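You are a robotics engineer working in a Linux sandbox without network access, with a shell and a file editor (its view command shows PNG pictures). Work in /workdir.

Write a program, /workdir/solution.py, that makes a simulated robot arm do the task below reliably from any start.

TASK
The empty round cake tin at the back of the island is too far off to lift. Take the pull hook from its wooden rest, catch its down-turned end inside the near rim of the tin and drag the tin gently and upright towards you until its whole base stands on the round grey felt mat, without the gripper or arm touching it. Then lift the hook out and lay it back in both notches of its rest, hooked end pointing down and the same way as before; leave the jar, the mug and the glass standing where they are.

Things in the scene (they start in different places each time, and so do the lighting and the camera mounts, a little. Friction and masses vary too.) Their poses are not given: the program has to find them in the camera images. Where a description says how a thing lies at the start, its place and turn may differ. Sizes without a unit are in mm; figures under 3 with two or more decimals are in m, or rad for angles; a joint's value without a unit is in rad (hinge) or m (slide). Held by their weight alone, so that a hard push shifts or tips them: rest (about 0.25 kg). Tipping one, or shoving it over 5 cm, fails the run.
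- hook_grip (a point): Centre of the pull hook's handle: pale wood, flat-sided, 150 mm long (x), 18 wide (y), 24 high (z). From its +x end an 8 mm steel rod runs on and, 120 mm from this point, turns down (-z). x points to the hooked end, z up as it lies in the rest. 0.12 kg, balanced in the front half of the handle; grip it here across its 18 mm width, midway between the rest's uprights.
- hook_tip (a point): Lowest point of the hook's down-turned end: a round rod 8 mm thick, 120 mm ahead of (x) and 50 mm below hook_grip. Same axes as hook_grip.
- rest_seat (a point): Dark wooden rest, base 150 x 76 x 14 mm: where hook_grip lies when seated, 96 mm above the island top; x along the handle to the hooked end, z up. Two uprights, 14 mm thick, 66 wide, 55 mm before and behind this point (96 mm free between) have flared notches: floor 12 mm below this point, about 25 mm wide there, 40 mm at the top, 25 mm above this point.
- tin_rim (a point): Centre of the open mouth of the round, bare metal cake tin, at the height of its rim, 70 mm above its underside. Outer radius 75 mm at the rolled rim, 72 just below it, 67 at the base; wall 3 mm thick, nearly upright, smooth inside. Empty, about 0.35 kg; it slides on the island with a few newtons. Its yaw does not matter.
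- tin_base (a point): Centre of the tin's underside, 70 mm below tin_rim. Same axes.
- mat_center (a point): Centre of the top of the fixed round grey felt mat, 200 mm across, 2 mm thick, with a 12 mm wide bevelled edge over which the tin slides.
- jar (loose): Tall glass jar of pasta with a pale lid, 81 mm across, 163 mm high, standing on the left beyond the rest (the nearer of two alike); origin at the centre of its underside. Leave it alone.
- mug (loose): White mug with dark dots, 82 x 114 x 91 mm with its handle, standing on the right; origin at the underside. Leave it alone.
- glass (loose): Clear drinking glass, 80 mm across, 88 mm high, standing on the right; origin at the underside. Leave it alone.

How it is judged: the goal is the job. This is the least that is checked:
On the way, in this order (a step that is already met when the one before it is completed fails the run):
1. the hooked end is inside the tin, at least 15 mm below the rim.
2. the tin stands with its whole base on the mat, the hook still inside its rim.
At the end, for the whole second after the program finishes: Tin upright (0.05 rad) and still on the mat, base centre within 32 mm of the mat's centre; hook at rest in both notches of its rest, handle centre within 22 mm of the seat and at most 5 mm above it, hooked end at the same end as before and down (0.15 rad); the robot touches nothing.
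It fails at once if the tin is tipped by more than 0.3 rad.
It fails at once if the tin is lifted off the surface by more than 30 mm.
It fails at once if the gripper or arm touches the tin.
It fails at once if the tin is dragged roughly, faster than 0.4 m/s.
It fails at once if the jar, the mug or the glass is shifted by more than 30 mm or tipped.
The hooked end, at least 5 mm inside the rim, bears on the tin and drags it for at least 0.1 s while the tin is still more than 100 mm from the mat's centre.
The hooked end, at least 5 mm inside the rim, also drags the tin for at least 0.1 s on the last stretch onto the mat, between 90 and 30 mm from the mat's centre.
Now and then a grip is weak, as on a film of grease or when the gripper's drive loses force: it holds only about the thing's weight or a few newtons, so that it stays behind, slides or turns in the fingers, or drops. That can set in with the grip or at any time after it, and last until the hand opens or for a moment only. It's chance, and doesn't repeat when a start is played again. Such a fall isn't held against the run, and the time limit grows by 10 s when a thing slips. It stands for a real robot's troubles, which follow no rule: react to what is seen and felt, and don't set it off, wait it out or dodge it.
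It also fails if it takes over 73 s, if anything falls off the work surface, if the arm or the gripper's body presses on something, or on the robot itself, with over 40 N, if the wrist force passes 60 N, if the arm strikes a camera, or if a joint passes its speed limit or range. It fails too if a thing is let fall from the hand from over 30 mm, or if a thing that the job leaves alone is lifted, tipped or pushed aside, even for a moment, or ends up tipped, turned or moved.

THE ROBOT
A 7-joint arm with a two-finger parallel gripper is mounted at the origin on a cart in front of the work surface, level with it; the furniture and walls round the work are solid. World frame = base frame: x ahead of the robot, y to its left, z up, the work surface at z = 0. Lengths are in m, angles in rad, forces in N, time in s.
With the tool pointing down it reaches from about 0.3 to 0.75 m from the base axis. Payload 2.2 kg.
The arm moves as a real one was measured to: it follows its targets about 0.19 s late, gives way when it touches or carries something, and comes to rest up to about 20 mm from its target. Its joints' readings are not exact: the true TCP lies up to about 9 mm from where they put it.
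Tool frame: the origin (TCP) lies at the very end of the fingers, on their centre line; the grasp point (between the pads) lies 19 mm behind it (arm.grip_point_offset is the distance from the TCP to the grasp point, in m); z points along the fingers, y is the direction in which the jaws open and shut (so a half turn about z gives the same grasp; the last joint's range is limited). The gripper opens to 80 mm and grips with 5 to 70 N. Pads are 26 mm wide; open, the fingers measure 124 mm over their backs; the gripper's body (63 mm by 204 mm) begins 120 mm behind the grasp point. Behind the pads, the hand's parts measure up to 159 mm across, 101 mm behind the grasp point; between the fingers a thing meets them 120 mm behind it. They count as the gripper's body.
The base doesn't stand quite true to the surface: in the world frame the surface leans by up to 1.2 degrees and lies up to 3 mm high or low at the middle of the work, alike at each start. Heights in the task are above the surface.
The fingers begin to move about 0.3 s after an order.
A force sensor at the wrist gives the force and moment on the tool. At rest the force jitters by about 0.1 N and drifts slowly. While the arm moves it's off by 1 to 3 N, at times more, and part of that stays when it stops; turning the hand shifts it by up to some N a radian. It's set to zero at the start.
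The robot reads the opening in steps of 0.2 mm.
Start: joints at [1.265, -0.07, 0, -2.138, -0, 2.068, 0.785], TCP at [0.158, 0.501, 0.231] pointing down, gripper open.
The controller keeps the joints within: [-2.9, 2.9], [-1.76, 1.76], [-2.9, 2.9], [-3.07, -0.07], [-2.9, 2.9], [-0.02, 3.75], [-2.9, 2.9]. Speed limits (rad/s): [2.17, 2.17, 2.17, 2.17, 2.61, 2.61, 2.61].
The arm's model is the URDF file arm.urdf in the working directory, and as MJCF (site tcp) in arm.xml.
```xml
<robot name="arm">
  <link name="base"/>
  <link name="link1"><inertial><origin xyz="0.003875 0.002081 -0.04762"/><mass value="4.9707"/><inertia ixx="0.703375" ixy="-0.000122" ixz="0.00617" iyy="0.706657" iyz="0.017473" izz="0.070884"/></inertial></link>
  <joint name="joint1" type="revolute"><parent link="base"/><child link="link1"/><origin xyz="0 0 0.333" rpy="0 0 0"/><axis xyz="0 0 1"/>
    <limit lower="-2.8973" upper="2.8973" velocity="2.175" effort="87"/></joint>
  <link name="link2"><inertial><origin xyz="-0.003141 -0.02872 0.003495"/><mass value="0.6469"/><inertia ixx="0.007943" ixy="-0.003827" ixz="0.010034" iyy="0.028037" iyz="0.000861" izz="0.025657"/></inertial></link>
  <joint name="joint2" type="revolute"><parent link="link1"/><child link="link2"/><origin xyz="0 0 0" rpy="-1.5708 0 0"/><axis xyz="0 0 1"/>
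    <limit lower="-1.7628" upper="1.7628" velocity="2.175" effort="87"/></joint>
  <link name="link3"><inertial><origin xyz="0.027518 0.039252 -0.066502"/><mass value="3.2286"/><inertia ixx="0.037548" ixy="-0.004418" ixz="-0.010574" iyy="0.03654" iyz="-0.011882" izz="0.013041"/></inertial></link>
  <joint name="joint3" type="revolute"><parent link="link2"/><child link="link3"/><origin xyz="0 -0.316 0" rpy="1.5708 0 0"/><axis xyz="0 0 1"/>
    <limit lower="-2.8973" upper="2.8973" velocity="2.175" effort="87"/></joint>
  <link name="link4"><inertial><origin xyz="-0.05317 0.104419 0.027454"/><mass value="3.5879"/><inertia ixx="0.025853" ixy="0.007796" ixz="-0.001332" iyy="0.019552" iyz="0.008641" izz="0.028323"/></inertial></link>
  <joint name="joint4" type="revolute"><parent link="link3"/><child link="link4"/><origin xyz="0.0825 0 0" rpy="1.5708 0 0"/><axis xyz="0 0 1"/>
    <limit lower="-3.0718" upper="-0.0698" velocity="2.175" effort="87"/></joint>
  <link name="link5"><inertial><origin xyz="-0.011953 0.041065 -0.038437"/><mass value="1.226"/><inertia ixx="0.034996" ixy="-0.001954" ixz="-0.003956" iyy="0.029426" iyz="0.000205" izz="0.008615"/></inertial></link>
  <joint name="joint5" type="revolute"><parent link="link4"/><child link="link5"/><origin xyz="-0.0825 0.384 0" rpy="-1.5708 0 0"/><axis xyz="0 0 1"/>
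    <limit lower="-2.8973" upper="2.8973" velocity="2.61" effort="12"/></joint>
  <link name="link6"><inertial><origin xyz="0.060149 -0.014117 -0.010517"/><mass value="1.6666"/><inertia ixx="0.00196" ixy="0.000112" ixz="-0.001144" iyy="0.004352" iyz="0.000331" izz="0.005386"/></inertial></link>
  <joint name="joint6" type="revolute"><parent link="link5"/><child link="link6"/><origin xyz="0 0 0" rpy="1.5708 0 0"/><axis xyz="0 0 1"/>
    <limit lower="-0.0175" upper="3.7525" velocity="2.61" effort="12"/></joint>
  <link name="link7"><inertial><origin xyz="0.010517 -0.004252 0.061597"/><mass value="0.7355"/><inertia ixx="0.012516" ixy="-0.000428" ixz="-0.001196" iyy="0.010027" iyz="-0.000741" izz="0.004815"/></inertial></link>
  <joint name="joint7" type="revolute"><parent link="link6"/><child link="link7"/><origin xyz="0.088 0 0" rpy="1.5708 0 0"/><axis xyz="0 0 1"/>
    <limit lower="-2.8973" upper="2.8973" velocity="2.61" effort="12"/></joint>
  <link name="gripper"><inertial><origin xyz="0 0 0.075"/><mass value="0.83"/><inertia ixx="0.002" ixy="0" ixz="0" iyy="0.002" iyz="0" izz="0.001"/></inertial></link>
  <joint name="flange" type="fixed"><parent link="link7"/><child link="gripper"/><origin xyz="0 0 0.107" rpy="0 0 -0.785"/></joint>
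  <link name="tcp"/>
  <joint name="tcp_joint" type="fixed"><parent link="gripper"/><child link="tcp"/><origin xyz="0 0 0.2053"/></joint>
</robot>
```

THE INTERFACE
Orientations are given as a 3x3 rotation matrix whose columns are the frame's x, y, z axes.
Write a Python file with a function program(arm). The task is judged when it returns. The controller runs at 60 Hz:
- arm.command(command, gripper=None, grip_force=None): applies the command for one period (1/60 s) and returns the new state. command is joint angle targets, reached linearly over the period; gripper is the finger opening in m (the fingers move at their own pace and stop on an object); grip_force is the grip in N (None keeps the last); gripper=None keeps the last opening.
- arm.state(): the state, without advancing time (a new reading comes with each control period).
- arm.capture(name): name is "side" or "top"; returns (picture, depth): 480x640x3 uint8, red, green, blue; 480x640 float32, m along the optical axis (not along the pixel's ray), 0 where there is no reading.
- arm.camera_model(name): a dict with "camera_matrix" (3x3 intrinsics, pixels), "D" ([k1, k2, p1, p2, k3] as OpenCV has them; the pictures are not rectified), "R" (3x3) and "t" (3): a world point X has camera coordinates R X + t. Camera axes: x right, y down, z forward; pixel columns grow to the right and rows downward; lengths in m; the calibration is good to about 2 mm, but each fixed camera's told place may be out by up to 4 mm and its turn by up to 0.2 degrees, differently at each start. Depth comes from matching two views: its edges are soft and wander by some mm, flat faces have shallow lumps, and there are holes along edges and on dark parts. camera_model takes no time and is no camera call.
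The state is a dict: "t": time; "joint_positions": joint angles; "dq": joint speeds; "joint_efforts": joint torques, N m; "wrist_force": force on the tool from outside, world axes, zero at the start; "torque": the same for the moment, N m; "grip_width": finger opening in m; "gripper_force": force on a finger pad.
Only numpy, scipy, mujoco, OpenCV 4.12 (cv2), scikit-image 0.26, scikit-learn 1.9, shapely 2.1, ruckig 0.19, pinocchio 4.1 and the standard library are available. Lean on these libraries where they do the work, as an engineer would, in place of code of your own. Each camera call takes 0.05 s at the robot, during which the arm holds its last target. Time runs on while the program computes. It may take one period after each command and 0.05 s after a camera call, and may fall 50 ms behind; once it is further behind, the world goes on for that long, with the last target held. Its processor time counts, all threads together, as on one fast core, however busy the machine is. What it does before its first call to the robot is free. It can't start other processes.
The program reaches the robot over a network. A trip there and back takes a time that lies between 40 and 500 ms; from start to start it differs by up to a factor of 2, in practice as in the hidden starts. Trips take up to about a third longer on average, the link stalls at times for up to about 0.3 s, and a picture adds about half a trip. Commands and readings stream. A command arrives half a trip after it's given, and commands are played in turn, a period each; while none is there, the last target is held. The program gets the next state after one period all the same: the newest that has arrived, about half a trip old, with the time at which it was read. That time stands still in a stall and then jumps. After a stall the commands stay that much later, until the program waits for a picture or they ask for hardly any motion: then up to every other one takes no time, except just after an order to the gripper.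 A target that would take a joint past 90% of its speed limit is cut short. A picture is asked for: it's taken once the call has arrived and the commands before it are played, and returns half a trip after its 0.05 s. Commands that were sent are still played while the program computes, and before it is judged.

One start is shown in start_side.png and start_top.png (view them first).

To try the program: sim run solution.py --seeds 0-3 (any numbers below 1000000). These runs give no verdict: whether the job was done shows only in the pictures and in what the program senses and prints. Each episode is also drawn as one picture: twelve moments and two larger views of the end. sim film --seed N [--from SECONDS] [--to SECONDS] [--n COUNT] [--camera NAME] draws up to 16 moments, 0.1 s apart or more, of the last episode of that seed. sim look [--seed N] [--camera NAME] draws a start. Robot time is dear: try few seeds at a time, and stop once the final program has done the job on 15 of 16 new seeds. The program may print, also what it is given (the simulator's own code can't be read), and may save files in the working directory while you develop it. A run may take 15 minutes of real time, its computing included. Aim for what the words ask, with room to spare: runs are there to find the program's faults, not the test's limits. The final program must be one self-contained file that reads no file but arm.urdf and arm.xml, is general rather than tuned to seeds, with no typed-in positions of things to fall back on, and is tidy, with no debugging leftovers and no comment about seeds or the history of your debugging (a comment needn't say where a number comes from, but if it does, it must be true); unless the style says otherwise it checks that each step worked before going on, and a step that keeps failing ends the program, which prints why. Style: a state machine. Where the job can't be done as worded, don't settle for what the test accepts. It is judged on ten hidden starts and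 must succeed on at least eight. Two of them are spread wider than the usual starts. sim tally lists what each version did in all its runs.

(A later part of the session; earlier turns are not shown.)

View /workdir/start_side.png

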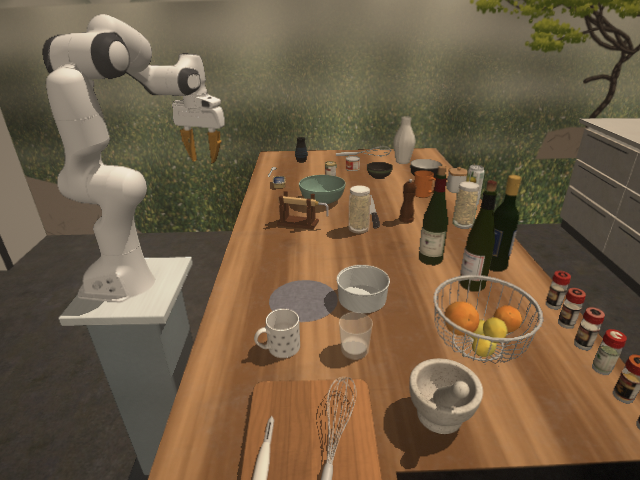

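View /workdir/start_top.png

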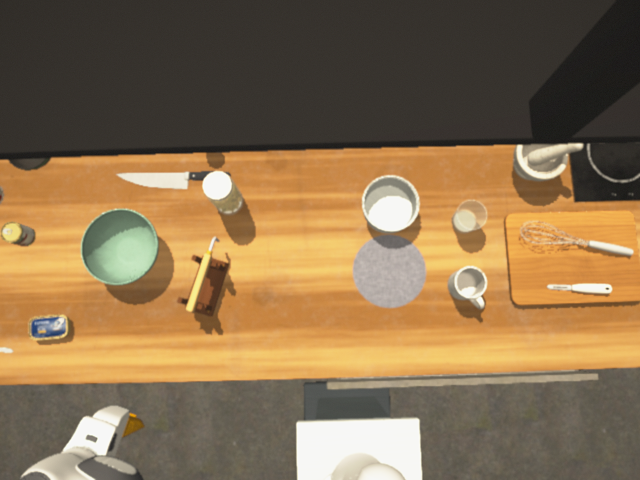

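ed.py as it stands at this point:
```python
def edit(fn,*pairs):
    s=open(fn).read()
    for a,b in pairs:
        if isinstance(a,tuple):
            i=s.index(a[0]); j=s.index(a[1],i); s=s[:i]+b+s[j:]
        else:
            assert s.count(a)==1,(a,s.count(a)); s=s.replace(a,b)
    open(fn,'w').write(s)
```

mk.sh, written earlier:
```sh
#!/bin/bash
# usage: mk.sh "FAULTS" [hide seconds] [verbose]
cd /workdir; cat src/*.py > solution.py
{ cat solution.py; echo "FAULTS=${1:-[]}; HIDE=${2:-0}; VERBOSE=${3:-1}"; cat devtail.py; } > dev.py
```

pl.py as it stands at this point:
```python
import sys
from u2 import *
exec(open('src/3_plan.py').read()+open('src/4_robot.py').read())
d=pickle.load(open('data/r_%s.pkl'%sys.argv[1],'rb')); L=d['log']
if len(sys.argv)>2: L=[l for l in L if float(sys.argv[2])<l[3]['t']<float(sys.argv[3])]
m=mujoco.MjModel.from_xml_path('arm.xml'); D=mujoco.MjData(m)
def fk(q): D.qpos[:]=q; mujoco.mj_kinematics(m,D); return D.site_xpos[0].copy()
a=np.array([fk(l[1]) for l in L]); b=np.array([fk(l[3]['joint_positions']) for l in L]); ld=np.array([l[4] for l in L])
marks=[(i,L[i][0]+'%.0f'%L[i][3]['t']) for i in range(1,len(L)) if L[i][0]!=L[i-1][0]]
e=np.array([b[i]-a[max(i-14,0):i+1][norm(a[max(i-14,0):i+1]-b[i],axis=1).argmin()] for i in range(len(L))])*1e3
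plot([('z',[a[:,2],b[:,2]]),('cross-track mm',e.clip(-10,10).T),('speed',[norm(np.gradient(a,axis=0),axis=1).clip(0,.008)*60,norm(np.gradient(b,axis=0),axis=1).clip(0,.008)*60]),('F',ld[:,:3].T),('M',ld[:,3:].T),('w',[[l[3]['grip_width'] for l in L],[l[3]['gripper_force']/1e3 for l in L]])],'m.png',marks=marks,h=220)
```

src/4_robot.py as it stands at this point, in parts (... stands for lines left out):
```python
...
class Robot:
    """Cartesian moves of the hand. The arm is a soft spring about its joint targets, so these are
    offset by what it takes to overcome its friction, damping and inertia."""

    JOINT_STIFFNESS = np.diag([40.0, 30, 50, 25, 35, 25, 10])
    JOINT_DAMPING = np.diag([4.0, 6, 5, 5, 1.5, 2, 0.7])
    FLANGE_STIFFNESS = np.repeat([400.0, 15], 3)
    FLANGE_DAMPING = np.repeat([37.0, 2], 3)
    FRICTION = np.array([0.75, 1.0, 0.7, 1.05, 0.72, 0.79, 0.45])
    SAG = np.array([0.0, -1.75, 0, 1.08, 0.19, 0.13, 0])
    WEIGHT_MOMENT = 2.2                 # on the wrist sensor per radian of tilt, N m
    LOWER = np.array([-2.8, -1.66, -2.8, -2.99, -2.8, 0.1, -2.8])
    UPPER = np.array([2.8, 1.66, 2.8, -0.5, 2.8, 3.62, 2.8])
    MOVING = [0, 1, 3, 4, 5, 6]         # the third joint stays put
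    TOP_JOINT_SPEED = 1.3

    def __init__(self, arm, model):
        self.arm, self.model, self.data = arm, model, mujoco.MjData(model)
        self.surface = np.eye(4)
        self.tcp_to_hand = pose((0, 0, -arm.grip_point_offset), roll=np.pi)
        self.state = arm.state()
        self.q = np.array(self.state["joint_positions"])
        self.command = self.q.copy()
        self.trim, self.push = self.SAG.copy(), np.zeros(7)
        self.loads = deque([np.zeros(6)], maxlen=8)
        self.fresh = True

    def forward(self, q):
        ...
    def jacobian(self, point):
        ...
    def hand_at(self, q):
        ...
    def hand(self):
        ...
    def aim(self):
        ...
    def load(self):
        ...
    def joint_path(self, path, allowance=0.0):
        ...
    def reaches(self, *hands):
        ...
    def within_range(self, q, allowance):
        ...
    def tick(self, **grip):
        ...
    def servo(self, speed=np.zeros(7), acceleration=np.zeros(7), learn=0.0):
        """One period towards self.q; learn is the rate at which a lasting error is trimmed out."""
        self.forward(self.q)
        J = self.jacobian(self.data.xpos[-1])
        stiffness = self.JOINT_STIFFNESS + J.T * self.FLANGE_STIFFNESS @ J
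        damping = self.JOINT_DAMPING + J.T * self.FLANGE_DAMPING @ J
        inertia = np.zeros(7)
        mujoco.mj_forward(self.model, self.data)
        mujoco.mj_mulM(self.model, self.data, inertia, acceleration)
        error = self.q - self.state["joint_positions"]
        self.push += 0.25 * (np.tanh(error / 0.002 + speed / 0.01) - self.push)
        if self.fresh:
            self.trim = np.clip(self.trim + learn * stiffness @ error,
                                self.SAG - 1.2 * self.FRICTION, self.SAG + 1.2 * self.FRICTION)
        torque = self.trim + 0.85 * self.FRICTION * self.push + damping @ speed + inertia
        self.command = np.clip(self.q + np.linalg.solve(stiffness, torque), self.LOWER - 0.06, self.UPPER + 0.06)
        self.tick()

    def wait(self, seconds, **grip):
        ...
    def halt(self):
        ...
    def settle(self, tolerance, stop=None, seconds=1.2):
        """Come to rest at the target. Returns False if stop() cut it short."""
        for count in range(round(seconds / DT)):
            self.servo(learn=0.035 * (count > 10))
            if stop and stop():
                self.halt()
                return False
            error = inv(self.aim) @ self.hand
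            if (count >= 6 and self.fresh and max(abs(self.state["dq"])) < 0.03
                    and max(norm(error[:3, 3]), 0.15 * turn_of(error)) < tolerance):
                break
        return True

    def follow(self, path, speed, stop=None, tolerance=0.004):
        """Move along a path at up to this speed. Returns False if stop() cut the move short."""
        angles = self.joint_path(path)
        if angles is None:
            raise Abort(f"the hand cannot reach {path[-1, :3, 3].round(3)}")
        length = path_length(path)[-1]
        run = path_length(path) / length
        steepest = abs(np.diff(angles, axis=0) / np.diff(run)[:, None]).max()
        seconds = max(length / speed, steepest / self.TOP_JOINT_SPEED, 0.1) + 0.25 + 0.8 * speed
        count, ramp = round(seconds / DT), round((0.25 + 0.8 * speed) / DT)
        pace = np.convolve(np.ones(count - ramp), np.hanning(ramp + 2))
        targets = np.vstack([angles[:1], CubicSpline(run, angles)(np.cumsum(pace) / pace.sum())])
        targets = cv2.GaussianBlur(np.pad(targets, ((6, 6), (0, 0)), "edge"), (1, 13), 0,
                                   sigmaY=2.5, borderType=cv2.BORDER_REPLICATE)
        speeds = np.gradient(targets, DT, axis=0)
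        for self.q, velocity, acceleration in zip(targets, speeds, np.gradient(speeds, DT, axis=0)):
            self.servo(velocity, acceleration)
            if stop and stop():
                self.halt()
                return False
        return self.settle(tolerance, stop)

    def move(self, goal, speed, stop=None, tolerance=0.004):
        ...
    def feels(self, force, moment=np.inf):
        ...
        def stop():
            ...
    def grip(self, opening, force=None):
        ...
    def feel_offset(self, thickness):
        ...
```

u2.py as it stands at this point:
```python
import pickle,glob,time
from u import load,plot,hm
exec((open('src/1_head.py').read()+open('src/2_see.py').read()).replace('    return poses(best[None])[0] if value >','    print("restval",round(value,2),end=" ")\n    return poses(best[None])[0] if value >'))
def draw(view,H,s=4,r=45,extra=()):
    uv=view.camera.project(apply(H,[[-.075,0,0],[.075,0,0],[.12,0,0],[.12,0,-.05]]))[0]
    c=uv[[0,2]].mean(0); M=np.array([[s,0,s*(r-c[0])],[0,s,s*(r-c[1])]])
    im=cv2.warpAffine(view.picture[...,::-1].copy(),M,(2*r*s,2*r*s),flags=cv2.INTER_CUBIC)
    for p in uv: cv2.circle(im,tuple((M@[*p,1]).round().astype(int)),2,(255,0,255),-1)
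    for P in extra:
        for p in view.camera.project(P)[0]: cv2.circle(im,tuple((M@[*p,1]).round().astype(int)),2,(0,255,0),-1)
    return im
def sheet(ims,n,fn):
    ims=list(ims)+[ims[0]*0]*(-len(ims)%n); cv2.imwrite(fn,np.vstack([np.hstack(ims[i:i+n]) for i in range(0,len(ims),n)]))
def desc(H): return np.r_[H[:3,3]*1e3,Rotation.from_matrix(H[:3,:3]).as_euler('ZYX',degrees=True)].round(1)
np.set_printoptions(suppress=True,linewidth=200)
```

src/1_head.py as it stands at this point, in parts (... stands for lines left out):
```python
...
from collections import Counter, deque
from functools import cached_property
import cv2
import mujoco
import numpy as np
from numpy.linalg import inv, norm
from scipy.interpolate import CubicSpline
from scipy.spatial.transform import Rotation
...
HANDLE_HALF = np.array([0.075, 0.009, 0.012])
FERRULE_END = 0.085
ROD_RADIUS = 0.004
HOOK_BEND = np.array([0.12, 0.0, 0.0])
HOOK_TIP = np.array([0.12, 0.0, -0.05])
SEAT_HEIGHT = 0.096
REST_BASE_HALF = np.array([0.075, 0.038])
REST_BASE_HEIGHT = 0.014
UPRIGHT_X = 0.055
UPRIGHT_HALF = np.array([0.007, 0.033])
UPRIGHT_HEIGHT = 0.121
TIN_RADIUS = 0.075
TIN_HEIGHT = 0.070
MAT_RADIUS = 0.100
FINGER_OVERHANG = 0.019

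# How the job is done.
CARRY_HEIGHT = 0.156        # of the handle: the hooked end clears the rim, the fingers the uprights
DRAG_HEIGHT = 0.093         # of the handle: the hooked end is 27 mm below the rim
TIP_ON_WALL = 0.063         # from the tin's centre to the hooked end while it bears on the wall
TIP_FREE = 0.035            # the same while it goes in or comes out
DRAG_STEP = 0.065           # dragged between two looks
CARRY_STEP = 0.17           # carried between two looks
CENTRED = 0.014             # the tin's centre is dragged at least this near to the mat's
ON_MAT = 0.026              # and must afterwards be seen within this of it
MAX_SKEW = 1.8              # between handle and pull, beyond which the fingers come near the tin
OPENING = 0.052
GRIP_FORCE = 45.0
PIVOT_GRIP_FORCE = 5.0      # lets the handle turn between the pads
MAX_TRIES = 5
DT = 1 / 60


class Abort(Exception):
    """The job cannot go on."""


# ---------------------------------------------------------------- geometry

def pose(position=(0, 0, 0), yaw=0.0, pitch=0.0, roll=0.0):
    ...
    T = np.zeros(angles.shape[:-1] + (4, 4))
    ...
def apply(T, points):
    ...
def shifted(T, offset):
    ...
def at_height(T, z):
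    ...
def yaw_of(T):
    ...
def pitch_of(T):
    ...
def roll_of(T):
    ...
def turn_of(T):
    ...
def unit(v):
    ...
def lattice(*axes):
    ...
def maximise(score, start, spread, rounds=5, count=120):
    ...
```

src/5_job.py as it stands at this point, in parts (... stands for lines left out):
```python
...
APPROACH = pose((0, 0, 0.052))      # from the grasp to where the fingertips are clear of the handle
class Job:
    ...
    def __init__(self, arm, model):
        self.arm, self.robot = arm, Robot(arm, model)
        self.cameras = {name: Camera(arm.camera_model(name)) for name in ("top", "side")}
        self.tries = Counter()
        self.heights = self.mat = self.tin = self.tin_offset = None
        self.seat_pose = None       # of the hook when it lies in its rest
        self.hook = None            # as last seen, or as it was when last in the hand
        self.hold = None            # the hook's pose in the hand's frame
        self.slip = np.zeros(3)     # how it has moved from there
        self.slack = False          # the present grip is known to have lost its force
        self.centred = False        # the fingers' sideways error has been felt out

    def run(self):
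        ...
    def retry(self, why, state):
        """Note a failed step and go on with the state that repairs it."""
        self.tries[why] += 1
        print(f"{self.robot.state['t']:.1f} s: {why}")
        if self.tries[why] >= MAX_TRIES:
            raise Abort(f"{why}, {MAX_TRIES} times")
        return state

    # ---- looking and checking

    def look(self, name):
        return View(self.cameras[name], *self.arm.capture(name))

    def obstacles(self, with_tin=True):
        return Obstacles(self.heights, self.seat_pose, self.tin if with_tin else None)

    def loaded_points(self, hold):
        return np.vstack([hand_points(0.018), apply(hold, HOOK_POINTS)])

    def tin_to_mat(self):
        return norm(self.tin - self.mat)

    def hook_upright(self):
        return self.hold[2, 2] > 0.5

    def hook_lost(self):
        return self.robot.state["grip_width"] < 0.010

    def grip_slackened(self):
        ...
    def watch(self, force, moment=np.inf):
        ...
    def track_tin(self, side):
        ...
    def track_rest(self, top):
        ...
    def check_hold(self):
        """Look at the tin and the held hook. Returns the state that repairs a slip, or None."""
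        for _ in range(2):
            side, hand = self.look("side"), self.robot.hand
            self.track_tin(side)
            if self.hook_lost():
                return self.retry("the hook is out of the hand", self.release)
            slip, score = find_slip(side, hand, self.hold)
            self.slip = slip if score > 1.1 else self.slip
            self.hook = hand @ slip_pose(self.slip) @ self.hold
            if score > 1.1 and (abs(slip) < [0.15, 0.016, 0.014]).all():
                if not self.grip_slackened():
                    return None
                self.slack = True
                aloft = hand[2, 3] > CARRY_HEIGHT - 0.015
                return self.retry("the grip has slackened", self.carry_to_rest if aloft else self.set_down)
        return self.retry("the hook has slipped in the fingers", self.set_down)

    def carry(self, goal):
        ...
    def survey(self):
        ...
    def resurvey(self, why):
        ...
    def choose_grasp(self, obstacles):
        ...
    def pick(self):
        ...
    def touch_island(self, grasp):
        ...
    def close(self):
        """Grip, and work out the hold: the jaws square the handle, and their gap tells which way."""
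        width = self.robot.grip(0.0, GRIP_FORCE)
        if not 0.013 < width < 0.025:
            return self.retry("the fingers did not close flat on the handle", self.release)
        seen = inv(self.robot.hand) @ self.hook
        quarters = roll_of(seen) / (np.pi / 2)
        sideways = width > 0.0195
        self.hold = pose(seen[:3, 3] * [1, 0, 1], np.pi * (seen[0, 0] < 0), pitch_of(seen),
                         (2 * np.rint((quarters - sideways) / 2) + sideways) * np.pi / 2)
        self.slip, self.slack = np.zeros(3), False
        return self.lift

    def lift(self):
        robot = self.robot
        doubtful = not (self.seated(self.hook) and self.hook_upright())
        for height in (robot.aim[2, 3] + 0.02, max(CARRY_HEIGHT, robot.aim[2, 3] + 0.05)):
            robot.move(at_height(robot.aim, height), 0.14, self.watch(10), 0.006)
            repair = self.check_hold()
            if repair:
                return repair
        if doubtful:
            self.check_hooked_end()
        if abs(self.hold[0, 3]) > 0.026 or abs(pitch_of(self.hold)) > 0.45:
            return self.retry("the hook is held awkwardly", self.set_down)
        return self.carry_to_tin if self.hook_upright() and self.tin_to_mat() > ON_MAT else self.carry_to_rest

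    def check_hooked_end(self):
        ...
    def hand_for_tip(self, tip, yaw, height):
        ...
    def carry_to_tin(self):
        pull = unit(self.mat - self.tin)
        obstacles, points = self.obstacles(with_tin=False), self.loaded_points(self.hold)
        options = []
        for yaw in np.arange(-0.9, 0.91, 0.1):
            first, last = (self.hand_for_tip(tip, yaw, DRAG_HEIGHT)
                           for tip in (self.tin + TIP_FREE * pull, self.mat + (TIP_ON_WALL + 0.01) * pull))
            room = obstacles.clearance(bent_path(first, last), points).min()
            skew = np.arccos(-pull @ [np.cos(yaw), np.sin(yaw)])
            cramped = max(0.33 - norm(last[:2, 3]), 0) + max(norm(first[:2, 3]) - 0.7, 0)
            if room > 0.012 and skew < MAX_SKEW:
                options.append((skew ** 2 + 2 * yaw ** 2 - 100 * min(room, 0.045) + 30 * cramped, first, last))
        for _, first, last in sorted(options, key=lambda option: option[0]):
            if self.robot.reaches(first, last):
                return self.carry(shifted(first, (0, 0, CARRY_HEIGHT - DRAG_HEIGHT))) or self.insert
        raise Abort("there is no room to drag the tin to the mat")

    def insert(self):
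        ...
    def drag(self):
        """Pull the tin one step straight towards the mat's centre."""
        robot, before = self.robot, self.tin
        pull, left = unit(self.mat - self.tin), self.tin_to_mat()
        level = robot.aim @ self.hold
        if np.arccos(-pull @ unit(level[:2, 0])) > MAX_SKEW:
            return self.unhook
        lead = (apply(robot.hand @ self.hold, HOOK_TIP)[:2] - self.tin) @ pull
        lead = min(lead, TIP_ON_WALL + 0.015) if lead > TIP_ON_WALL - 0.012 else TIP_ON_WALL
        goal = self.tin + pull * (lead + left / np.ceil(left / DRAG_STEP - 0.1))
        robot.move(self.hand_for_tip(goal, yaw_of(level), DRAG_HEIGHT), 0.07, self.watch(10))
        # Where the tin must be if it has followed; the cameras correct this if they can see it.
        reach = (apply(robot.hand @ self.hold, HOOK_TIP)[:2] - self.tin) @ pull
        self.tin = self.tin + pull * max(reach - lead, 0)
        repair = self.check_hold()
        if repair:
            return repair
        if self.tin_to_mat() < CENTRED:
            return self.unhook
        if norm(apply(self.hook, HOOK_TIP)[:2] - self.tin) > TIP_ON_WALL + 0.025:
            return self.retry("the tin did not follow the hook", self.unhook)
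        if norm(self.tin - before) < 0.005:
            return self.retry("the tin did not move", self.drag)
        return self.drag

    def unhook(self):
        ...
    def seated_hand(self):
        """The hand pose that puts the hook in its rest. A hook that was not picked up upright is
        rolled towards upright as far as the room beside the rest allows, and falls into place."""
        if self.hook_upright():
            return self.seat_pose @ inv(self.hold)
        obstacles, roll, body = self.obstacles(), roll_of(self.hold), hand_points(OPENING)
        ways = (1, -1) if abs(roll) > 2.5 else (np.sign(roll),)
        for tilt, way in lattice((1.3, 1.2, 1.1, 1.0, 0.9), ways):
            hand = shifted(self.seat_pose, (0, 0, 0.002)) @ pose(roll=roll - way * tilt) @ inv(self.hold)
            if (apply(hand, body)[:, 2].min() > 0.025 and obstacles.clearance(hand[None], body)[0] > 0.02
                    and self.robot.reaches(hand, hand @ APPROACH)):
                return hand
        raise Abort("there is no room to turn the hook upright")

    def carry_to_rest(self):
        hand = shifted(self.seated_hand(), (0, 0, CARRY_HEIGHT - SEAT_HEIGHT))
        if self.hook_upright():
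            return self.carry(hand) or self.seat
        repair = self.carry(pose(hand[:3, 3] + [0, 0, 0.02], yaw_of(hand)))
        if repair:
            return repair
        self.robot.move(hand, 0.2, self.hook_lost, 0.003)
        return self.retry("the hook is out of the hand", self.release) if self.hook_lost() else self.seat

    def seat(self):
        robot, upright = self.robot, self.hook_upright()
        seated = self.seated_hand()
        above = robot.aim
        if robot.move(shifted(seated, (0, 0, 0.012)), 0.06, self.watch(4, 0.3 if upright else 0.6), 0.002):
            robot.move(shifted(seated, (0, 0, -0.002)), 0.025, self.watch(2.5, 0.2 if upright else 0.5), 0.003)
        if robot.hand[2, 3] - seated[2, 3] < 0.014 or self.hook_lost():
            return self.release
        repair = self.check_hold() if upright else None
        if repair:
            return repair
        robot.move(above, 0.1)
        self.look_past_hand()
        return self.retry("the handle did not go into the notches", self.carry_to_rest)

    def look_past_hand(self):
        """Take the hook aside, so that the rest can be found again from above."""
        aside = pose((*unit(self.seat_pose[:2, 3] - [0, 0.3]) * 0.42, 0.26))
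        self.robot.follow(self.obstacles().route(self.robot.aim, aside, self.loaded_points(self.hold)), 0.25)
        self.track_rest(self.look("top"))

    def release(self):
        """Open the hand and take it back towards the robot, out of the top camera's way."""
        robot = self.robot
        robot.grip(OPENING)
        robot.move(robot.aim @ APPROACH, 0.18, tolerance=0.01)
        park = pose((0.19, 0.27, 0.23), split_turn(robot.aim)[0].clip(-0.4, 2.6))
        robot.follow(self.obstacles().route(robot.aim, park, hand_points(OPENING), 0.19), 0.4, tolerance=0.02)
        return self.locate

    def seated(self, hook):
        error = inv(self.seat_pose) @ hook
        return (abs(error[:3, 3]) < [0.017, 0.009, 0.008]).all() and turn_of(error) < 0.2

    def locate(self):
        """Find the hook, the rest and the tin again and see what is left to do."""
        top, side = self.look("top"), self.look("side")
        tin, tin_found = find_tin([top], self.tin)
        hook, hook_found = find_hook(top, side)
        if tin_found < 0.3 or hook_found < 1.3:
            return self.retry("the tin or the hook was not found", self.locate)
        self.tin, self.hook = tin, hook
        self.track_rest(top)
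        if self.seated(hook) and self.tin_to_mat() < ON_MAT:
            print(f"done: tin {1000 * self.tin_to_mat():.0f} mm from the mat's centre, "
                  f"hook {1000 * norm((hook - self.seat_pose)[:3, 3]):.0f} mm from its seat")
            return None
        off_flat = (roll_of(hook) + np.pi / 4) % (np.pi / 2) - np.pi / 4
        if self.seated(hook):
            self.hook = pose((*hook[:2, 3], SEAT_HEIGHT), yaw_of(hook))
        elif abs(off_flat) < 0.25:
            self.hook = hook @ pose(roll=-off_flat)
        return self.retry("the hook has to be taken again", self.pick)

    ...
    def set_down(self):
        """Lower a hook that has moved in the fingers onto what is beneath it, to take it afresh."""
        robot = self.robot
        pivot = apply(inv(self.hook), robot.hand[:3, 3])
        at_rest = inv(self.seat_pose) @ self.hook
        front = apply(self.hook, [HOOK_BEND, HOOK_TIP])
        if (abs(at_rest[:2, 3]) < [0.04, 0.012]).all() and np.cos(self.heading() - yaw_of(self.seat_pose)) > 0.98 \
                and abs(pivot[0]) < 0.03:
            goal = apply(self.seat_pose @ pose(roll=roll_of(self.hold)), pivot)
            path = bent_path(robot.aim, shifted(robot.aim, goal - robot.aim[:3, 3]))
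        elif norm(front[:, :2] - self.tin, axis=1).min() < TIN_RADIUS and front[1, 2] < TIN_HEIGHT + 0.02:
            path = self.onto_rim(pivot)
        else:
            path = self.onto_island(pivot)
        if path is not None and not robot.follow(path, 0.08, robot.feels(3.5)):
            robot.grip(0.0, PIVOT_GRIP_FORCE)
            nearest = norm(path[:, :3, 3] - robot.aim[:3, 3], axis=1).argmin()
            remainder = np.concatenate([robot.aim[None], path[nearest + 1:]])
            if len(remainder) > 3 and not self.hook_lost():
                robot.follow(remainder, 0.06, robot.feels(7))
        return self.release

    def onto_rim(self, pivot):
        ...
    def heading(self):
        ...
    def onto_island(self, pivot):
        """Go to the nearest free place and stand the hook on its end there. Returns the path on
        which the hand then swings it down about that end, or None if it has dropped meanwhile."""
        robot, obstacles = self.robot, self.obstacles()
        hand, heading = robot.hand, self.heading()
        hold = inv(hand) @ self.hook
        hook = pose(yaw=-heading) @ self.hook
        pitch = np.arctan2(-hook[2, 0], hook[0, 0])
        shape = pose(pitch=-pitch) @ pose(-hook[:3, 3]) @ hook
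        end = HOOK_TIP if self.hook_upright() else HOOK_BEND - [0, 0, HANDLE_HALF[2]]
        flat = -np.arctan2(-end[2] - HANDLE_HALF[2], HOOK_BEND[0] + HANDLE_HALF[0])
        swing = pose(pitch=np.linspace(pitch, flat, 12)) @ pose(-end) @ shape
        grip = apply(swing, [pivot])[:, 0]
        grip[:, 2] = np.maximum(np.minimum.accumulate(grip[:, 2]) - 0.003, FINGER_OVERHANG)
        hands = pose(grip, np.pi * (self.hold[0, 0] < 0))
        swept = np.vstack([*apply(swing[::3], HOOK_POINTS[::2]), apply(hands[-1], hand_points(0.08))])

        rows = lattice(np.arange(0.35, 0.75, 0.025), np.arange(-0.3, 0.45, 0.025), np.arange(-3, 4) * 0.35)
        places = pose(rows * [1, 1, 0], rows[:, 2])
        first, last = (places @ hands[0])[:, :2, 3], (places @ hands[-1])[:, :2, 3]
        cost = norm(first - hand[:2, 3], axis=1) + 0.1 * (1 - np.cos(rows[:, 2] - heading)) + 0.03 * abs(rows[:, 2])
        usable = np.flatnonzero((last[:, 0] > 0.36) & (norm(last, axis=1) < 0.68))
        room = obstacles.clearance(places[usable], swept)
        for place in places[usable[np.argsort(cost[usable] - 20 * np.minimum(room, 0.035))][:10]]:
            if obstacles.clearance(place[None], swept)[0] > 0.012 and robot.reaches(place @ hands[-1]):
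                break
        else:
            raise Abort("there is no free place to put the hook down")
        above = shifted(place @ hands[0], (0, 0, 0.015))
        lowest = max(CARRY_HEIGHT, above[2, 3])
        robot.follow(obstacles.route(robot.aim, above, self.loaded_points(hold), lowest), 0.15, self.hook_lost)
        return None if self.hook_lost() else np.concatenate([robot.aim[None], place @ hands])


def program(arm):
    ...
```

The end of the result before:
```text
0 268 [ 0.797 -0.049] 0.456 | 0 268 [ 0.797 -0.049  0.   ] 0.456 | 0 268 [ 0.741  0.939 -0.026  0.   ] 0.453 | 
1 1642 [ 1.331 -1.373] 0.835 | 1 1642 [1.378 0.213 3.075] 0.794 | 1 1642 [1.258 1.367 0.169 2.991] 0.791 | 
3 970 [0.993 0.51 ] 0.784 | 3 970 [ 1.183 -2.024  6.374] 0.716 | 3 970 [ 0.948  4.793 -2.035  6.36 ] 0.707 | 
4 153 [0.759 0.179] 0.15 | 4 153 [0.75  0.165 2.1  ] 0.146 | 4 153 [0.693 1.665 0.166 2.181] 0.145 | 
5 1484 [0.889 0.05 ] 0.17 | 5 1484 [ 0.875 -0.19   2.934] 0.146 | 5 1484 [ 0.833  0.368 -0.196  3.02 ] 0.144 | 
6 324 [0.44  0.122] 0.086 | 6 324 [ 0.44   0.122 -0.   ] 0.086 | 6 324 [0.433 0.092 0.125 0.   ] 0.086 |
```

```bash
cd /workdir; python - <<'E'
from ed import edit
edit('src/4_robot.py',
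("[0.75, 1.0, 0.7, 1.05, 0.72, 0.79, 0.45]","[0.75, 1.12, 0.7, 0.92, 0.7, 0.84, 0.44]"),
("    SAG = np.array([0.0, -1.75, 0, 1.08, 0.19, 0.13, 0])\n","    BIAS = np.array([-0.05, 0.6, 0, -1.05, 0.17, -0.28, 0.1])\n    SAG = 4.0                           # weight at the flange that the controller does not carry, N\n"),
("self.trim, self.push = self.SAG.copy(), np.zeros(7)","self.trim, self.push, self.payload = np.zeros(7), np.zeros(7), 0.0"),
('''            self.trim = np.clip(self.trim + learn * stiffness @ error,
                                self.SAG - 1.2 * self.FRICTION, self.SAG + 1.2 * self.FRICTION)
        torque = self.trim + 0.85 * self.FRICTION * self.push + damping @ speed + inertia
''','''            self.trim = np.clip(self.trim + learn * stiffness @ error, -self.FRICTION, self.FRICTION)
        self.trim *= 1 - np.minimum(abs(speed) * DT / 0.1, 1)
        torque = (self.BIAS + (self.SAG + self.payload) * J[2] + self.trim
                  + 0.85 * self.FRICTION * self.push + damping @ speed + inertia)
'''),
('''        length = path_length(path)[-1]
        run = path_length(path) / length
        steepest = abs(np.diff(angles, axis=0) / np.diff(run)[:, None]).max()
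        seconds = max(length / speed, steepest / self.TOP_JOINT_SPEED, 0.1) + 0.25 + 0.8 * speed
        count, ramp = round(seconds / DT), round((0.25 + 0.8 * speed) / DT)
        pace = np.convolve(np.ones(count - ramp), np.hanning(ramp + 2))
        targets = np.vstack([angles[:1], CubicSpline(run, angles)(np.cumsum(pace) / pace.sum())])
''','''        times = np.r_[0, np.cumsum(np.maximum(np.diff(path_length(path)) / speed,
                                              abs(np.diff(angles, axis=0)).max(1) / self.TOP_JOINT_SPEED))]
        pace = np.convolve(np.ones(3 + round(times[-1] / DT)), np.hanning(round((0.25 + 0.8 * speed) / DT)))
        targets = CubicSpline(times, angles)(times[-1] * np.cumsum(pace) / pace.sum())
'''),
("self.servo(learn=0.035 * (count > 10))","self.servo(learn=0.045 * (count > 6))"),
("if (count >= 6 and","if (count >= 4 and"))
edit('src/1_head.py',("CENTRED = 0.014             # the tin's centre is dragged at least this near to the mat's\nON_MAT = 0.026              # and must afterwards be seen within this of it",
"CENTRED = 0.010             # the tin's centre is dragged at least this near to its goal\nON_MAT = 0.027              # and must afterwards be seen within this of the mat's centre"),
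("FINGER_OVERHANG = 0.019\n","FINGER_OVERHANG = 0.019\nHOOK_WEIGHT = 1.2           # N\n"),
("MAX_TRIES = 5\n","MAX_TRIES = 5\nTIME_LIMIT = 73.0\nSLIP_BONUS = 10.0\n"))
edit('src/5_job.py',
("        self.hold = None  ","        self.hook_seen = True       # False while that pose is only expected\n        self.grasp = None           # the hand's pose when it last closed\n        self.placing = None         # the hand's pose that is to put the hook in its rest\n        self.hold = None  "),
("        self.tries = Counter()\n","        self.tries, self.deadline = Counter(), TIME_LIMIT\n"),
('''    # ---- looking and checking
''','''    def slipped(self, why, state):
        self.deadline = TIME_LIMIT + SLIP_BONUS
        return self.retry(why, state)

    # ---- looking and checking
'''),
('''                return self.retry("the hook is out of the hand", self.release)''','''                return self.slipped("the hook is out of the hand", self.release)'''),
('self.retry("the grip has slackened"','self.slipped("the grip has slackened"'),
('self.retry("the hook has slipped','self.slipped("the hook has slipped'),
('return self.retry("the hook is out of the hand", self.release) if','return self.slipped("the hook is out of the hand", self.release) if'),
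('''    def hook_upright(self):''','''    def tin_goal(self):
        """The mat's centre, or a little beside it if the seated hook's end would meet the wall there."""
        away = self.mat - apply(self.seat_pose, HOOK_TIP)[:2]
        wanted = TIN_RADIUS + 0.022 if norm(away) > 0.06 else min(norm(away), TIN_RADIUS - 0.032)
        shift = np.clip(wanted - norm(away), -0.015 * (norm(away) <= 0.06), 0.015)
        return self.mat + shift * unit(away)

    def hook_upright(self):'''),
('''        if not 0.013 < width < 0.025:
            return self.retry("the fingers did not close flat on the handle", self.release)
        seen = inv(self.robot.hand) @ self.hook
        quarters = roll_of(seen) / (np.pi / 2)
        sideways = width > 0.0195
''','''        self.grasp = self.robot.hand
        seen = inv(self.grasp) @ self.hook
        quarters, sideways = roll_of(seen) / (np.pi / 2), width > 0.0195
        if not 0.013 < width < 0.025 or not (self.hook_seen or np.rint(quarters) % 2 == sideways):
            return self.retry("the fingers did not close flat on the handle", self.release)
'''),
("        self.slip, self.slack = np.zeros(3), False\n","        self.slip, self.slack, self.robot.payload = np.zeros(3), False, HOOK_WEIGHT\n"),
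("doubtful = not (self.seated(self.hook) and self.hook_upright())","doubtful = not (self.hook_seen and self.seated(self.hook) and self.hook_upright())"),
('''        pull = unit(self.mat - self.tin)
        obstacles''','''        pull = unit(self.tin_goal() - self.tin)
        obstacles'''),
("self.mat + (TIP_ON_WALL + 0.01) * pull","self.tin_goal() + (TIP_ON_WALL + 0.01) * pull"),
("one step straight towards the mat's centre","one step straight towards its goal"),
("pull, left = unit(self.mat - self.tin), self.tin_to_mat()","pull, left = unit(self.tin_goal() - self.tin), norm(self.tin_goal() - self.tin)"),
("if self.tin_to_mat() < CENTRED:","if norm(self.tin_goal() - self.tin) < CENTRED:"),
('''        if self.hook_upright():
            return self.seat_pose @ inv(self.hold)
        obstacles, roll''','''        slides = pose(lattice((0, -0.004, -0.008, -0.012, 0.005), [0], [0]))
        ends = apply(self.seat_pose @ slides, [HOOK_TIP])[:, 0, :2]
        off_wall = abs(norm(ends - self.tin, axis=1) - (TIN_RADIUS - 0.005))
        seat = self.seat_pose @ slides[np.minimum(off_wall, 0.022).argmax()]
        if self.hook_upright():
            return seat @ inv(self.hold)
        obstacles, roll'''),
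("hand = shifted(self.seat_pose, (0, 0, 0.002)) @","hand = shifted(seat, (0, 0, 0.004)) @"),
("        hand = shifted(self.seated_hand(), (0, 0, CARRY","        self.placing = self.seated_hand()\n        hand = shifted(self.placing, (0, 0, CARRY"),
("self.robot.move(hand, 0.2, self.hook_lost, 0.003)","self.robot.move(hand, 0.25, self.hook_lost)"),
(("    def seat(self):","    def look_past_hand"),'''    def seat(self):
        robot, upright = self.robot, self.hook_upright()
        above = robot.aim
        robot.move(shifted(self.placing, (0, 0, -0.001)), 0.05, self.watch(3, 0.35 if upright else 0.6), 0.003)
        if self.hook_lost():
            return self.slipped("the hook is out of the hand", self.release)
        if robot.hand[2, 3] - self.placing[2, 3] < 0.014:
            return self.release if upright else self.turn_over
        repair = self.check_hold() if upright else None
        if repair:
            return repair
        robot.move(above, 0.1)
        self.look_past_hand()
        return self.retry("the handle did not go into the notches", self.carry_to_rest)

'''),
(("    def release(self):","    def seated(self"),'''    def let_go(self):
        """Open the fingers; a rolled hand also backs off along them and turns upright."""
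        robot = self.robot
        robot.grip(OPENING)
        robot.payload = 0.0
        if abs(robot.aim[2, 1]) > 0.1:
            clear = robot.aim @ APPROACH
            upright = pose((*robot.aim[:2, 3], max(clear[2, 3], CARRY_HEIGHT + 0.02)), yaw_of(clear))
            robot.move(clear, 0.18, tolerance=0.01)
            robot.follow(bent_path(clear, upright, [(*clear[:2, 3], upright[2, 3])]), 0.3, tolerance=0.01)

    def turn_over(self):
        """Let a rolled hook fall flat in the notches, and take it from there if work is left."""
        roll = np.rint(roll_of(self.placing @ self.hold) / (np.pi / 2)) * np.pi / 2
        self.let_go()
        if roll == 0 and self.tin_to_mat() < ON_MAT:
            return self.withdraw
        self.hook, self.hook_seen = self.seat_pose @ pose(roll=roll), False
        return self.pick

    def release(self):
        self.let_go()
        return self.withdraw

    def withdraw(self):
        """Take the hand back towards the robot, out of the top camera's way."""
        robot = self.robot
        if robot.state["t"] > self.deadline - 5:
            robot.move(shifted(robot.aim, (0, 0, 0.05)), 0.2, tolerance=0.02)
            raise Abort("there is no time left to look at the result")
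        park = pose((0.19, 0.27, 0.23), split_turn(robot.aim)[0].clip(-0.4, 2.6))
        robot.follow(self.obstacles().route(robot.aim, park, hand_points(OPENING), 0.2), 0.35, tolerance=0.02)
        return self.locate

'''),
("self.tin, self.hook = tin, hook","self.tin, self.hook, self.hook_seen = tin, hook, True"),
(("        if (abs(at_rest[:2, 3])","            path = bent_path(robot.aim, shifted"),'''        aligned = np.cos(self.heading() - yaw_of(self.seat_pose)) > 0.98
        if norm((robot.hand - self.grasp)[:3, 3]) < 0.03:
            path = bent_path(robot.aim, self.grasp)
        elif aligned and (abs(at_rest[:2, 3]) < [0.04, 0.012]).all() and abs(pivot[0]) < 0.03:
            goal = apply(self.seat_pose @ pose(roll=roll_of(self.hold)), pivot)
'''),
(("        hand, heading = robot.hand, self.heading()","        swept = np.vstack"),'''        hand, heading = robot.hand, self.heading()
        hold = inv(hand) @ self.hook
        hook = pose(yaw=-heading) @ self.hook
        pitch = np.arctan2(-hook[2, 0], hook[0, 0])
        shape = pose(pitch=-pitch) @ pose(-hook[:3, 3]) @ hook
        end = HOOK_TIP if self.hook_upright() else HOOK_BEND - [0, 0, HANDLE_HALF[2]]
        flat = -np.arctan2(-end[2] - HANDLE_HALF[2], HOOK_BEND[0] + HANDLE_HALF[0])
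        # A steeply hanging hook would fold the wrong way: the hand leans to bring its end forward.
        lean = np.clip(pitch - 0.95, 0, 0.7)
        swing = pose(pitch=np.linspace(pitch - lean, flat, 12)) @ pose(-end) @ shape
        grip = apply(swing, [pivot])[:, 0]
        grip[:, 2] = np.maximum(np.minimum.accumulate(grip[:, 2]) - 0.003, FINGER_OVERHANG)
        hands = pose(grip, pitch=np.linspace(-lean, 0, 12)) @ pose(yaw=np.pi * (self.hold[0, 0] < 0))
'''),
("robot.reaches(place @ hands[-1])","robot.reaches(*place @ hands[[0, -1]])"),
("[:10]]","[:40]]"),
("lowest = max(CARRY_HEIGHT, above[2, 3])","lowest = max(CARRY_HEIGHT, norm(end - pivot) + 0.025)"),
("robot.follow(remainder, 0.06, robot.feels(7))","robot.follow(remainder, 0.08, robot.feels(9))"),
("        self.robot.follow(self.obstacles().route(self.robot.aim, aside, self.loaded_points(self.hold)), 0.25)","        self.robot.follow(self.obstacles().route(self.robot.aim, aside, self.loaded_points(self.hold)), 0.25)"))
E
./mk.sh "{10:('carry_to_tin',1.0,(0.0185,5.0),.16),9:('carry_to_tin',2.,(0.04,5.0),.25),2:('carry_to_tin',2.,(0.04,5.0),.25),3:('drag',1.,(0.04,5.0),.25)}" 99; sim run dev.py --seeds 2,3,8,10
```

```text
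seed 2: ran (52.4 s, 1.72 s of it while the program computed)
  peaks (forces smoothed over 0.04 s; joint_speed as a share of its limit): {'wrist_N': 5.33, 'joint_speed': 0.46}
  printed:
          offset -7.2
       INJECT ('drag', 1.0, (0.04, 5.0), 0.25) 15.34
          find_slip ([1.58, 14.6, 13.25], 0.97, 'tin', [768.0, -9.0], 'w', 0.02573, 0.0)
          find_slip ([1.31, 27.44, 1.89], 0.97, 'tin', [768.0, -8.0], 'w', 0.02573, 0.0)
    16.1 s: the hook has slipped in the fingers
    16.1 set_down [584.3, -63.9, 94.3, 5.7, -0.1, -0.1]
    16.7 release [587.5, -60.6, 94.8, 5.9, -0.3, -0.1]
    17.8 withdraw [587.5, -60.6, 94.8, 5.9, -0.3, -0.1]
    20.5 locate [189.9, 270.2, 229.2, 6.1, -0.0, -0.0]
          find_hook ([597.2, -56.6, 37.3, 6.3, -19.0, -177.0], 1.99)
          find_rest [480.2, 271.8, 0.0, 2.7, 0.0, 0.0]
    20.5 s: the hook has to be taken again
    20.5 pick [189.9, 270.2, 229.2, 6.1, -0.0, -0.0]
    25.2 close [595.3, -56.6, 37.7, 6.2, -18.9, 0.1]
    26.2 lift [596.6, -55.8, 38.3, 6.3, -19.0, 0.1]
          find_slip ([-0.02, 1.36, -2.08], 1.76, 'tin', [769.0, -7.0], 'w', 0.015965, 44.7)
          find_slip ([-0.03, 5.06, -3.81], 1.79, 'tin', [768.0, -7.0], 'w', 0.015965, 44.7)
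          roll 3.14 -> -0.0
    28.8 carry_to_tin [597.1, -55.9, 154.3, 6.5, -19.1, 0.0]
          find_slip ([-0.01, 8.23, -0.55], 2.23, 'tin', [768.0, -9.0], 'w', 0.015965, 44.7)
    30.4 insert [618.3, -38.5, 157.6, 5.8, -0.3, 0.2]
          find_rest [480.8, 271.5, 0.0, 2.7, 0.0, 0.0]
          find_slip ([-0.02, 7.29, -1.48], 2.05, 'tin', [771.0, -10.0], 'w', 0.015965, 44.7)
    32.0 drag [618.7, -39.2, 95.6, 5.8, 0.1, 0.1]
          find_slip ([-0.03, 8.68, -1.26], 1.82, 'tin', [731.0, -40.0], 'w', 0.015965, 44.7)
    34.3 drag [548.9, -88.7, 94.4, 5.7, -0.1, -0.1]
          find_slip ([-0.07, 7.83, -4.32], 1.85, 'tin', [696.0, -66.0], 'w', 0.015965, 44.7)
    35.7 drag [513.1, -111.8, 94.0, 5.7, -0.1, -0.1]
          find_slip ([-0.1, 7.6, -6.02], 1.86, 'tin', [659.0, -89.0], 'w', 0.015965, 44.7)
    37.1 drag [474.1, -133.8, 93.8, 5.7, -0.0, -0.1]
          find_slip ([-0.04, 6.98, -1.4], 1.83, 'tin', [617.0, -111.0], 'w', 0.015965, 44.7)
    38.6 unhook [431.3, -152.8, 94.4, 5.7, -0.1, -0.1]
          find_slip ([0.0, 9.47, -2.22], 2.11, 'tin', [618.0, -112.0], 'w', 0.015965, 44.7)
          find_rest [479.8, 271.1, 0.0, 3.6, 0.0, 0.0]
    40.5 carry_to_rest [447.5, -144.4, 156.2, 5.9, -0.3, 0.1]
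          find_slip ([-0.03, 7.21, 0.16], 2.29, 'tin', [616.0, -112.0], 'w', 0.015965, 44.7)
          find_slip ([-0.01, 6.73, 0.14], 2.23, 'tin', [618.0, -111.0], 'w', 0.015965, 44.7)
          find_slip ([-0.03, 6.54, -3.05], 2.16, 'tin', [616.0, -112.0], 'w', 0.015965, 44.7)
    45.4 seat [480.2, 273.2, 157.0, 3.0, -0.1, 0.2]
    47.4 release [481.0, 272.8, 97.2, 2.9, 0.1, 0.0]
    48.4 withdraw [481.2, 272.9, 97.3, 2.9, 0.1, 0.0]
    50.4 locate [190.8, 270.4, 229.3, 3.0, 0.1, -0.1]
          find_hook ([488.1, 272.4, 95.2, 3.7, -0.2, -2.5], 2.23)
          find_rest [479.7, 272.7, 0.0, 3.4, 0.0, 0.0]
    done: tin 7 mm from the mat's centre, hook 7 mm from its seat
    mat [ 0.61358977 -0.11042773] file 928768
seed 3: ran (13.86 s, 0.96 s of it while the program computed)
  peaks (forces smoothed over 0.04 s; joint_speed as a share of its limit): {'wrist_N': 5.29, 'joint_speed': 0.32}
  printed:
          offset 0.0
       INJECT ('carry_to_tin', 2.0, (0.04, 5.0), 0.25) 11.08
          find_slip ([1.71, -62.63, -10.43], 1.19, 'tin', [774.0, -123.0], 'w', 0.02573, 0.0)
          find_slip ([1.37, -76.67, -16.75], 0.84, 'tin', [774.0, -123.0], 'w', 0.02573, 0.0)
    12.0 s: the hook has slipped in the fingers
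    12.0 set_down [539.0, 96.1, 158.6, -13.2, -0.4, -0.0]
    stopped: there is no free place to put the hook down
    mat [ 0.66038489 -0.00242117] file 844500
seed 8: ran (71.63 s, 2.05 s of it while the program computed)
  peaks (forces smoothed over 0.04 s; joint_speed as a share of its limit): {'wrist_N': 9.43, 'joint_speed': 0.62}
  printed:
          offset 4.8
       INJECT ('carry_to_tin', 2.0, (0.04, 5.0), 0.25) 12.38
          find_slip ([1.6, -62.29, -11.34], 1.21, 'tin', [790.0, -51.0], 'w', 0.026505, 0.0)
          find_slip ([1.52, -74.39, -10.44], 1.28, 'tin', [790.0, -50.0], 'w', 0.026505, 0.0)
    13.1 s: the hook has slipped in the fingers
    13.1 set_down [568.5, 14.6, 157.2, 20.1, -0.3, -0.2]
    13.8 release [551.0, 38.7, 160.5, 18.0, -0.4, -0.1]
    14.9 withdraw [551.7, 38.7, 161.1, 18.0, -0.4, -0.2]
    17.1 locate [190.2, 270.9, 229.8, 18.2, 0.1, 0.1]
          find_hook ([564.9, -10.6, 9.5, 2.4, -0.3, 93.4], 2.28)
          find_rest [425.2, 176.5, 0.0, -11.1, 0.0, 0.0]
    17.1 s: the hook has to be taken again
    17.1 pick [190.2, 270.9, 229.8, 18.2, 0.1, 0.1]
    23.2 close [565.5, -11.8, 20.5, 2.2, -0.5, -0.1]
    24.0 lift [565.3, -11.7, 21.0, 2.2, -0.4, -0.1]
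          find_slip ([0.01, 1.11, 0.69], 1.96, 'tin', [789.0, -51.0], 'w', 0.0217, 44.9)
          find_slip ([-0.01, 0.37, -0.12], 2.08, 'tin', [789.0, -49.0], 'w', 0.0217, 44.9)
          roll 1.57 -> 1.57
    26.5 carry_to_rest [565.2, -9.3, 154.5, 2.4, -0.4, 0.2]
          find_slip ([0.0, -0.48, 0.6], 1.93, 'tin', [790.0, -50.0], 'w', 0.0217, 44.9)
          find_slip ([-0.01, -1.5, -2.79], 1.79, 'tin', [790.0, -50.0], 'w', 0.0217, 44.9)
    31.8 seat [425.5, 187.3, 162.7, -11.9, -0.2, -74.1]
    33.7 turn_over [426.6, 187.6, 105.2, -11.8, -0.5, -74.5]
    37.6 pick [426.4, 187.0, 175.6, -11.9, 0.0, -0.4]
    39.8 close [423.6, 175.9, 96.2, -12.2, 0.1, -0.2]
    40.8 lift [423.7, 176.0, 96.2, -12.2, 0.0, -0.2]
          find_slip ([-0.02, -6.62, -1.6], 2.2, 'tin', [789.0, -50.0], 'w', 0.01581, 45.0)
          find_slip ([-0.01, -7.25, -4.05], 2.18, 'tin', [788.0, -50.0], 'w', 0.01581, 45.0)
          roll 0.0 -> 0.0
    42.7 carry_to_tin [424.1, 177.3, 154.8, -12.1, -0.1, -0.0]
          find_slip ([-0.01, -5.64, -0.23], 2.17, 'tin', [789.0, -51.0], 'w', 0.01581, 45.0)
          find_slip ([-0.03, -2.57, -2.72], 2.07, 'tin', [790.0, -50.0], 'w', 0.01581, 45.0)
          find_slip ([-0.05, -7.12, -0.62], 1.85, 'tin', [790.0, -51.0], 'w', 0.01581, 45.0)
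    47.7 insert [677.5, -112.8, 156.9, 45.6, -0.0, -0.2]
          find_rest [426.4, 175.6, 0.0, -12.0, 0.0, 0.0]
          find_slip ([-0.06, -4.86, 2.05], 1.74, 'tin', [792.0, -53.0], 'w', 0.01581, 45.0)
    50.9 s: the hooked end did not go into the tin
    50.9 carry_to_tin [679.6, -113.0, 155.0, 45.7, -0.0, -0.2]
          find_slip ([-0.02, -3.34, -1.27], 1.84, 'tin', [789.0, -51.0], 'w', 0.01581, 45.0)
    51.7 insert [681.7, -114.8, 157.1, 45.7, -0.1, -0.2]
          find_rest [425.6, 176.0, 0.0, -12.1, 0.0, 0.0]
          find_slip ([-0.03, -6.75, 2.34], 1.68, 'tin', [791.0, -53.0], 'w', 0.01581, 45.0)
    53.2 drag [681.7, -116.2, 94.4, 45.7, 0.2, 0.0]
          find_slip ([-0.03, -3.62, -0.69], 1.72, 'tin', [749.0, -16.0], 'w', 0.01581, 45.0)
    55.2 drag [620.1, -58.9, 92.7, 45.9, 0.1, -0.1]
          find_slip ([-0.02, -7.07, 1.37], 1.74, 'tin', [707.0, 19.0], 'w', 0.01581, 45.0)
    56.8 drag [578.0, -21.4, 93.4, 45.8, -0.0, -0.2]
          find_slip ([-0.05, -6.97, -0.45], 1.9, 'tin', [663.0, 60.0], 'w', 0.01581, 45.0)
    58.5 drag [535.9, 18.8, 93.1, 45.8, 0.0, -0.1]
          find_slip ([-0.02, -3.73, -0.36], 1.8, 'tin', [621.0, 99.0], 'w', 0.01581, 45.0)
    60.1 unhook [495.0, 61.9, 93.1, 45.8, 0.0, -0.1]
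          find_slip ([0.0, -1.33, 1.71], 1.9, 'tin', [621.0, 99.0], 'w', 0.01581, 45.0)
          find_rest False
    61.8 carry_to_rest [506.8, 49.7, 155.4, 45.7, -0.2, -0.1]
          find_slip ([-0.02, -5.66, 0.34], 2.11, 'tin', [621.0, 100.0], 'w', 0.01581, 45.0)
          find_slip ([-0.0, -7.34, -0.6], 2.21, 'tin', [622.0, 99.0], 'w', 0.01581, 45.0)
    64.7 seat [423.7, 176.6, 155.6, -11.9, 0.3, -0.1]
    66.7 release [423.7, 175.9, 96.2, -12.0, 0.1, -0.1]
    67.7 withdraw [424.0, 176.0, 96.3, -12.0, 0.1, -0.0]
    69.6 locate [190.3, 270.2, 229.3, -11.9, 0.1, -0.2]
          find_hook ([417.4, 178.7, 94.1, -13.1, -1.4, -2.3], 2.17)
          find_rest [424.7, 175.1, 0.0, -10.8, 0.0, 0.0]
    done: tin 22 mm from the mat's centre, hook 7 mm from its seat
    mat [0.60675855 0.11290354] file 823440
seed 10: ran (46.61 s, 1.81 s of it while the program computed)
  peaks (forces smoothed over 0.04 s; joint_speed as a share of its limit): {'wrist_N': 13.21, 'joint_speed': 0.42}
  printed:
          offset -6.3
       INJECT ('carry_to_tin', 1.0, (0.0185, 5.0), 0.16) 10.53
          find_slip ([1.62, -59.92, 0.03], 0.69, 'tin', [736.0, -74.0], 'w', 0.016275, 0.0)
          find_slip ([1.57, -64.92, 0.66], 0.76, 'tin', [736.0, -73.0], 'w', 0.016275, 0.0)
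    11.1 s: the hook has slipped in the fingers
    11.1 set_down [509.1, 78.5, 156.6, 7.2, -0.3, -0.2]
    11.7 release [510.1, 78.6, 157.6, 7.2, -0.4, -0.1]
    12.8 withdraw [510.0, 78.6, 157.6, 7.2, -0.4, -0.1]
    14.9 locate [190.7, 270.3, 229.6, 7.3, 0.0, -0.1]
          find_hook ([502.1, 78.5, 27.9, 4.0, -10.5, -4.2], 2.01)
          find_rest [440.8, 222.1, 0.0, 14.2, 0.0, 0.0]
    14.9 s: the hook has to be taken again
    14.9 pick [190.7, 270.3, 229.6, 7.3, 0.0, -0.1]
    20.6 close [501.8, 78.3, 26.2, 3.8, -10.6, 0.0]
    21.5 lift [502.0, 78.4, 26.9, 3.8, -10.7, 0.0]
          find_slip ([0.0, -0.65, -0.78], 2.14, 'tin', [737.0, -75.0], 'w', 0.01581, 44.9)
          find_slip ([-0.03, -0.56, -4.35], 1.97, 'tin', [735.0, -75.0], 'w', 0.01581, 44.9)
          roll 0.0 -> 0.0
    23.9 carry_to_tin [502.2, 79.8, 155.0, 3.8, -10.6, 0.1]
          find_slip ([-0.02, -0.43, -2.64], 2.09, 'tin', [736.0, -74.0], 'w', 0.01581, 44.9)
          find_slip ([-0.01, 2.12, -1.7], 2.25, 'tin', [736.0, -75.0], 'w', 0.01581, 44.9)
    26.8 insert [578.9, -68.2, 155.4, -0.2, -0.4, 0.1]
          find_rest [441.3, 222.2, 0.0, 13.6, 0.0, 0.0]
          find_slip ([-0.02, 1.02, -3.14], 1.96, 'tin', [737.0, -75.0], 'w', 0.01581, 44.9)
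    28.5 drag [578.7, -73.6, 93.0, -0.2, -0.1, -0.0]
          find_slip ([-0.0, -1.62, -0.01], 1.88, 'tin', [697.0, -73.0], 'w', 0.01581, 44.9)
    30.3 drag [506.6, -69.1, 92.3, -0.2, -0.4, -0.1]
          find_slip ([-0.01, 2.14, -1.75], 1.96, 'tin', [645.0, -72.0], 'w', 0.01581, 44.9)
    31.8 drag [455.7, -66.1, 92.6, -0.2, -0.4, -0.1]
          find_slip ([0.01, -2.5, -0.82], 1.97, 'tin', [593.0, -71.0], 'w', 0.01581, 44.9)
    33.3 drag [403.7, -62.9, 92.4, -0.2, -0.3, -0.1]
          find_slip ([-0.01, -3.15, -0.24], 2.06, 'tin', [535.0, -64.0], 'w', 0.01581, 44.9)
    34.9 unhook [347.7, -55.4, 92.3, -0.1, -0.3, -0.1]
          find_slip ([-0.01, 0.81, 0.53], 2.27, 'tin', [535.0, -65.0], 'w', 0.01581, 44.9)
          find_rest [439.7, 222.4, 0.0, 16.0, 0.0, 0.0]
    36.5 carry_to_rest [366.2, -57.0, 154.2, 0.0, -0.4, 0.1]
          find_slip ([-0.0, 1.17, -0.48], 2.07, 'tin', [534.0, -66.0], 'w', 0.01581, 44.9)
          find_slip ([-0.01, -0.26, -1.0], 2.02, 'tin', [537.0, -65.0], 'w', 0.01581, 44.9)
    39.9 seat [439.5, 221.5, 154.8, 14.3, -0.4, 0.2]
    41.8 release [440.3, 221.1, 96.6, 14.3, -0.2, 0.0]
    42.7 withdraw [440.7, 221.4, 96.3, 14.3, -0.2, 0.0]
    44.6 locate [190.7, 270.6, 229.6, 14.3, 0.0, -0.0]
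          find_hook ([439.5, 222.0, 97.4, 13.0, -0.8, -2.0], 2.04)
          find_rest [440.7, 221.7, 0.0, 14.4, 0.0, 0.0]
    done: tin 2 mm from the mat's centre, hook 2 mm from its seat
    mat [ 0.53445511 -0.063724  ] file 706951
seed 2 drawn, picture: /workdir/pics/film_30_2.png
seed 3 drawn, picture: /workdir/pics/film_30_3.png
seed 8 drawn, picture: /workdir/pics/film_30_8.png
seed 10 drawn, picture: /workdir/pics/film_30_10.png
4 run
```

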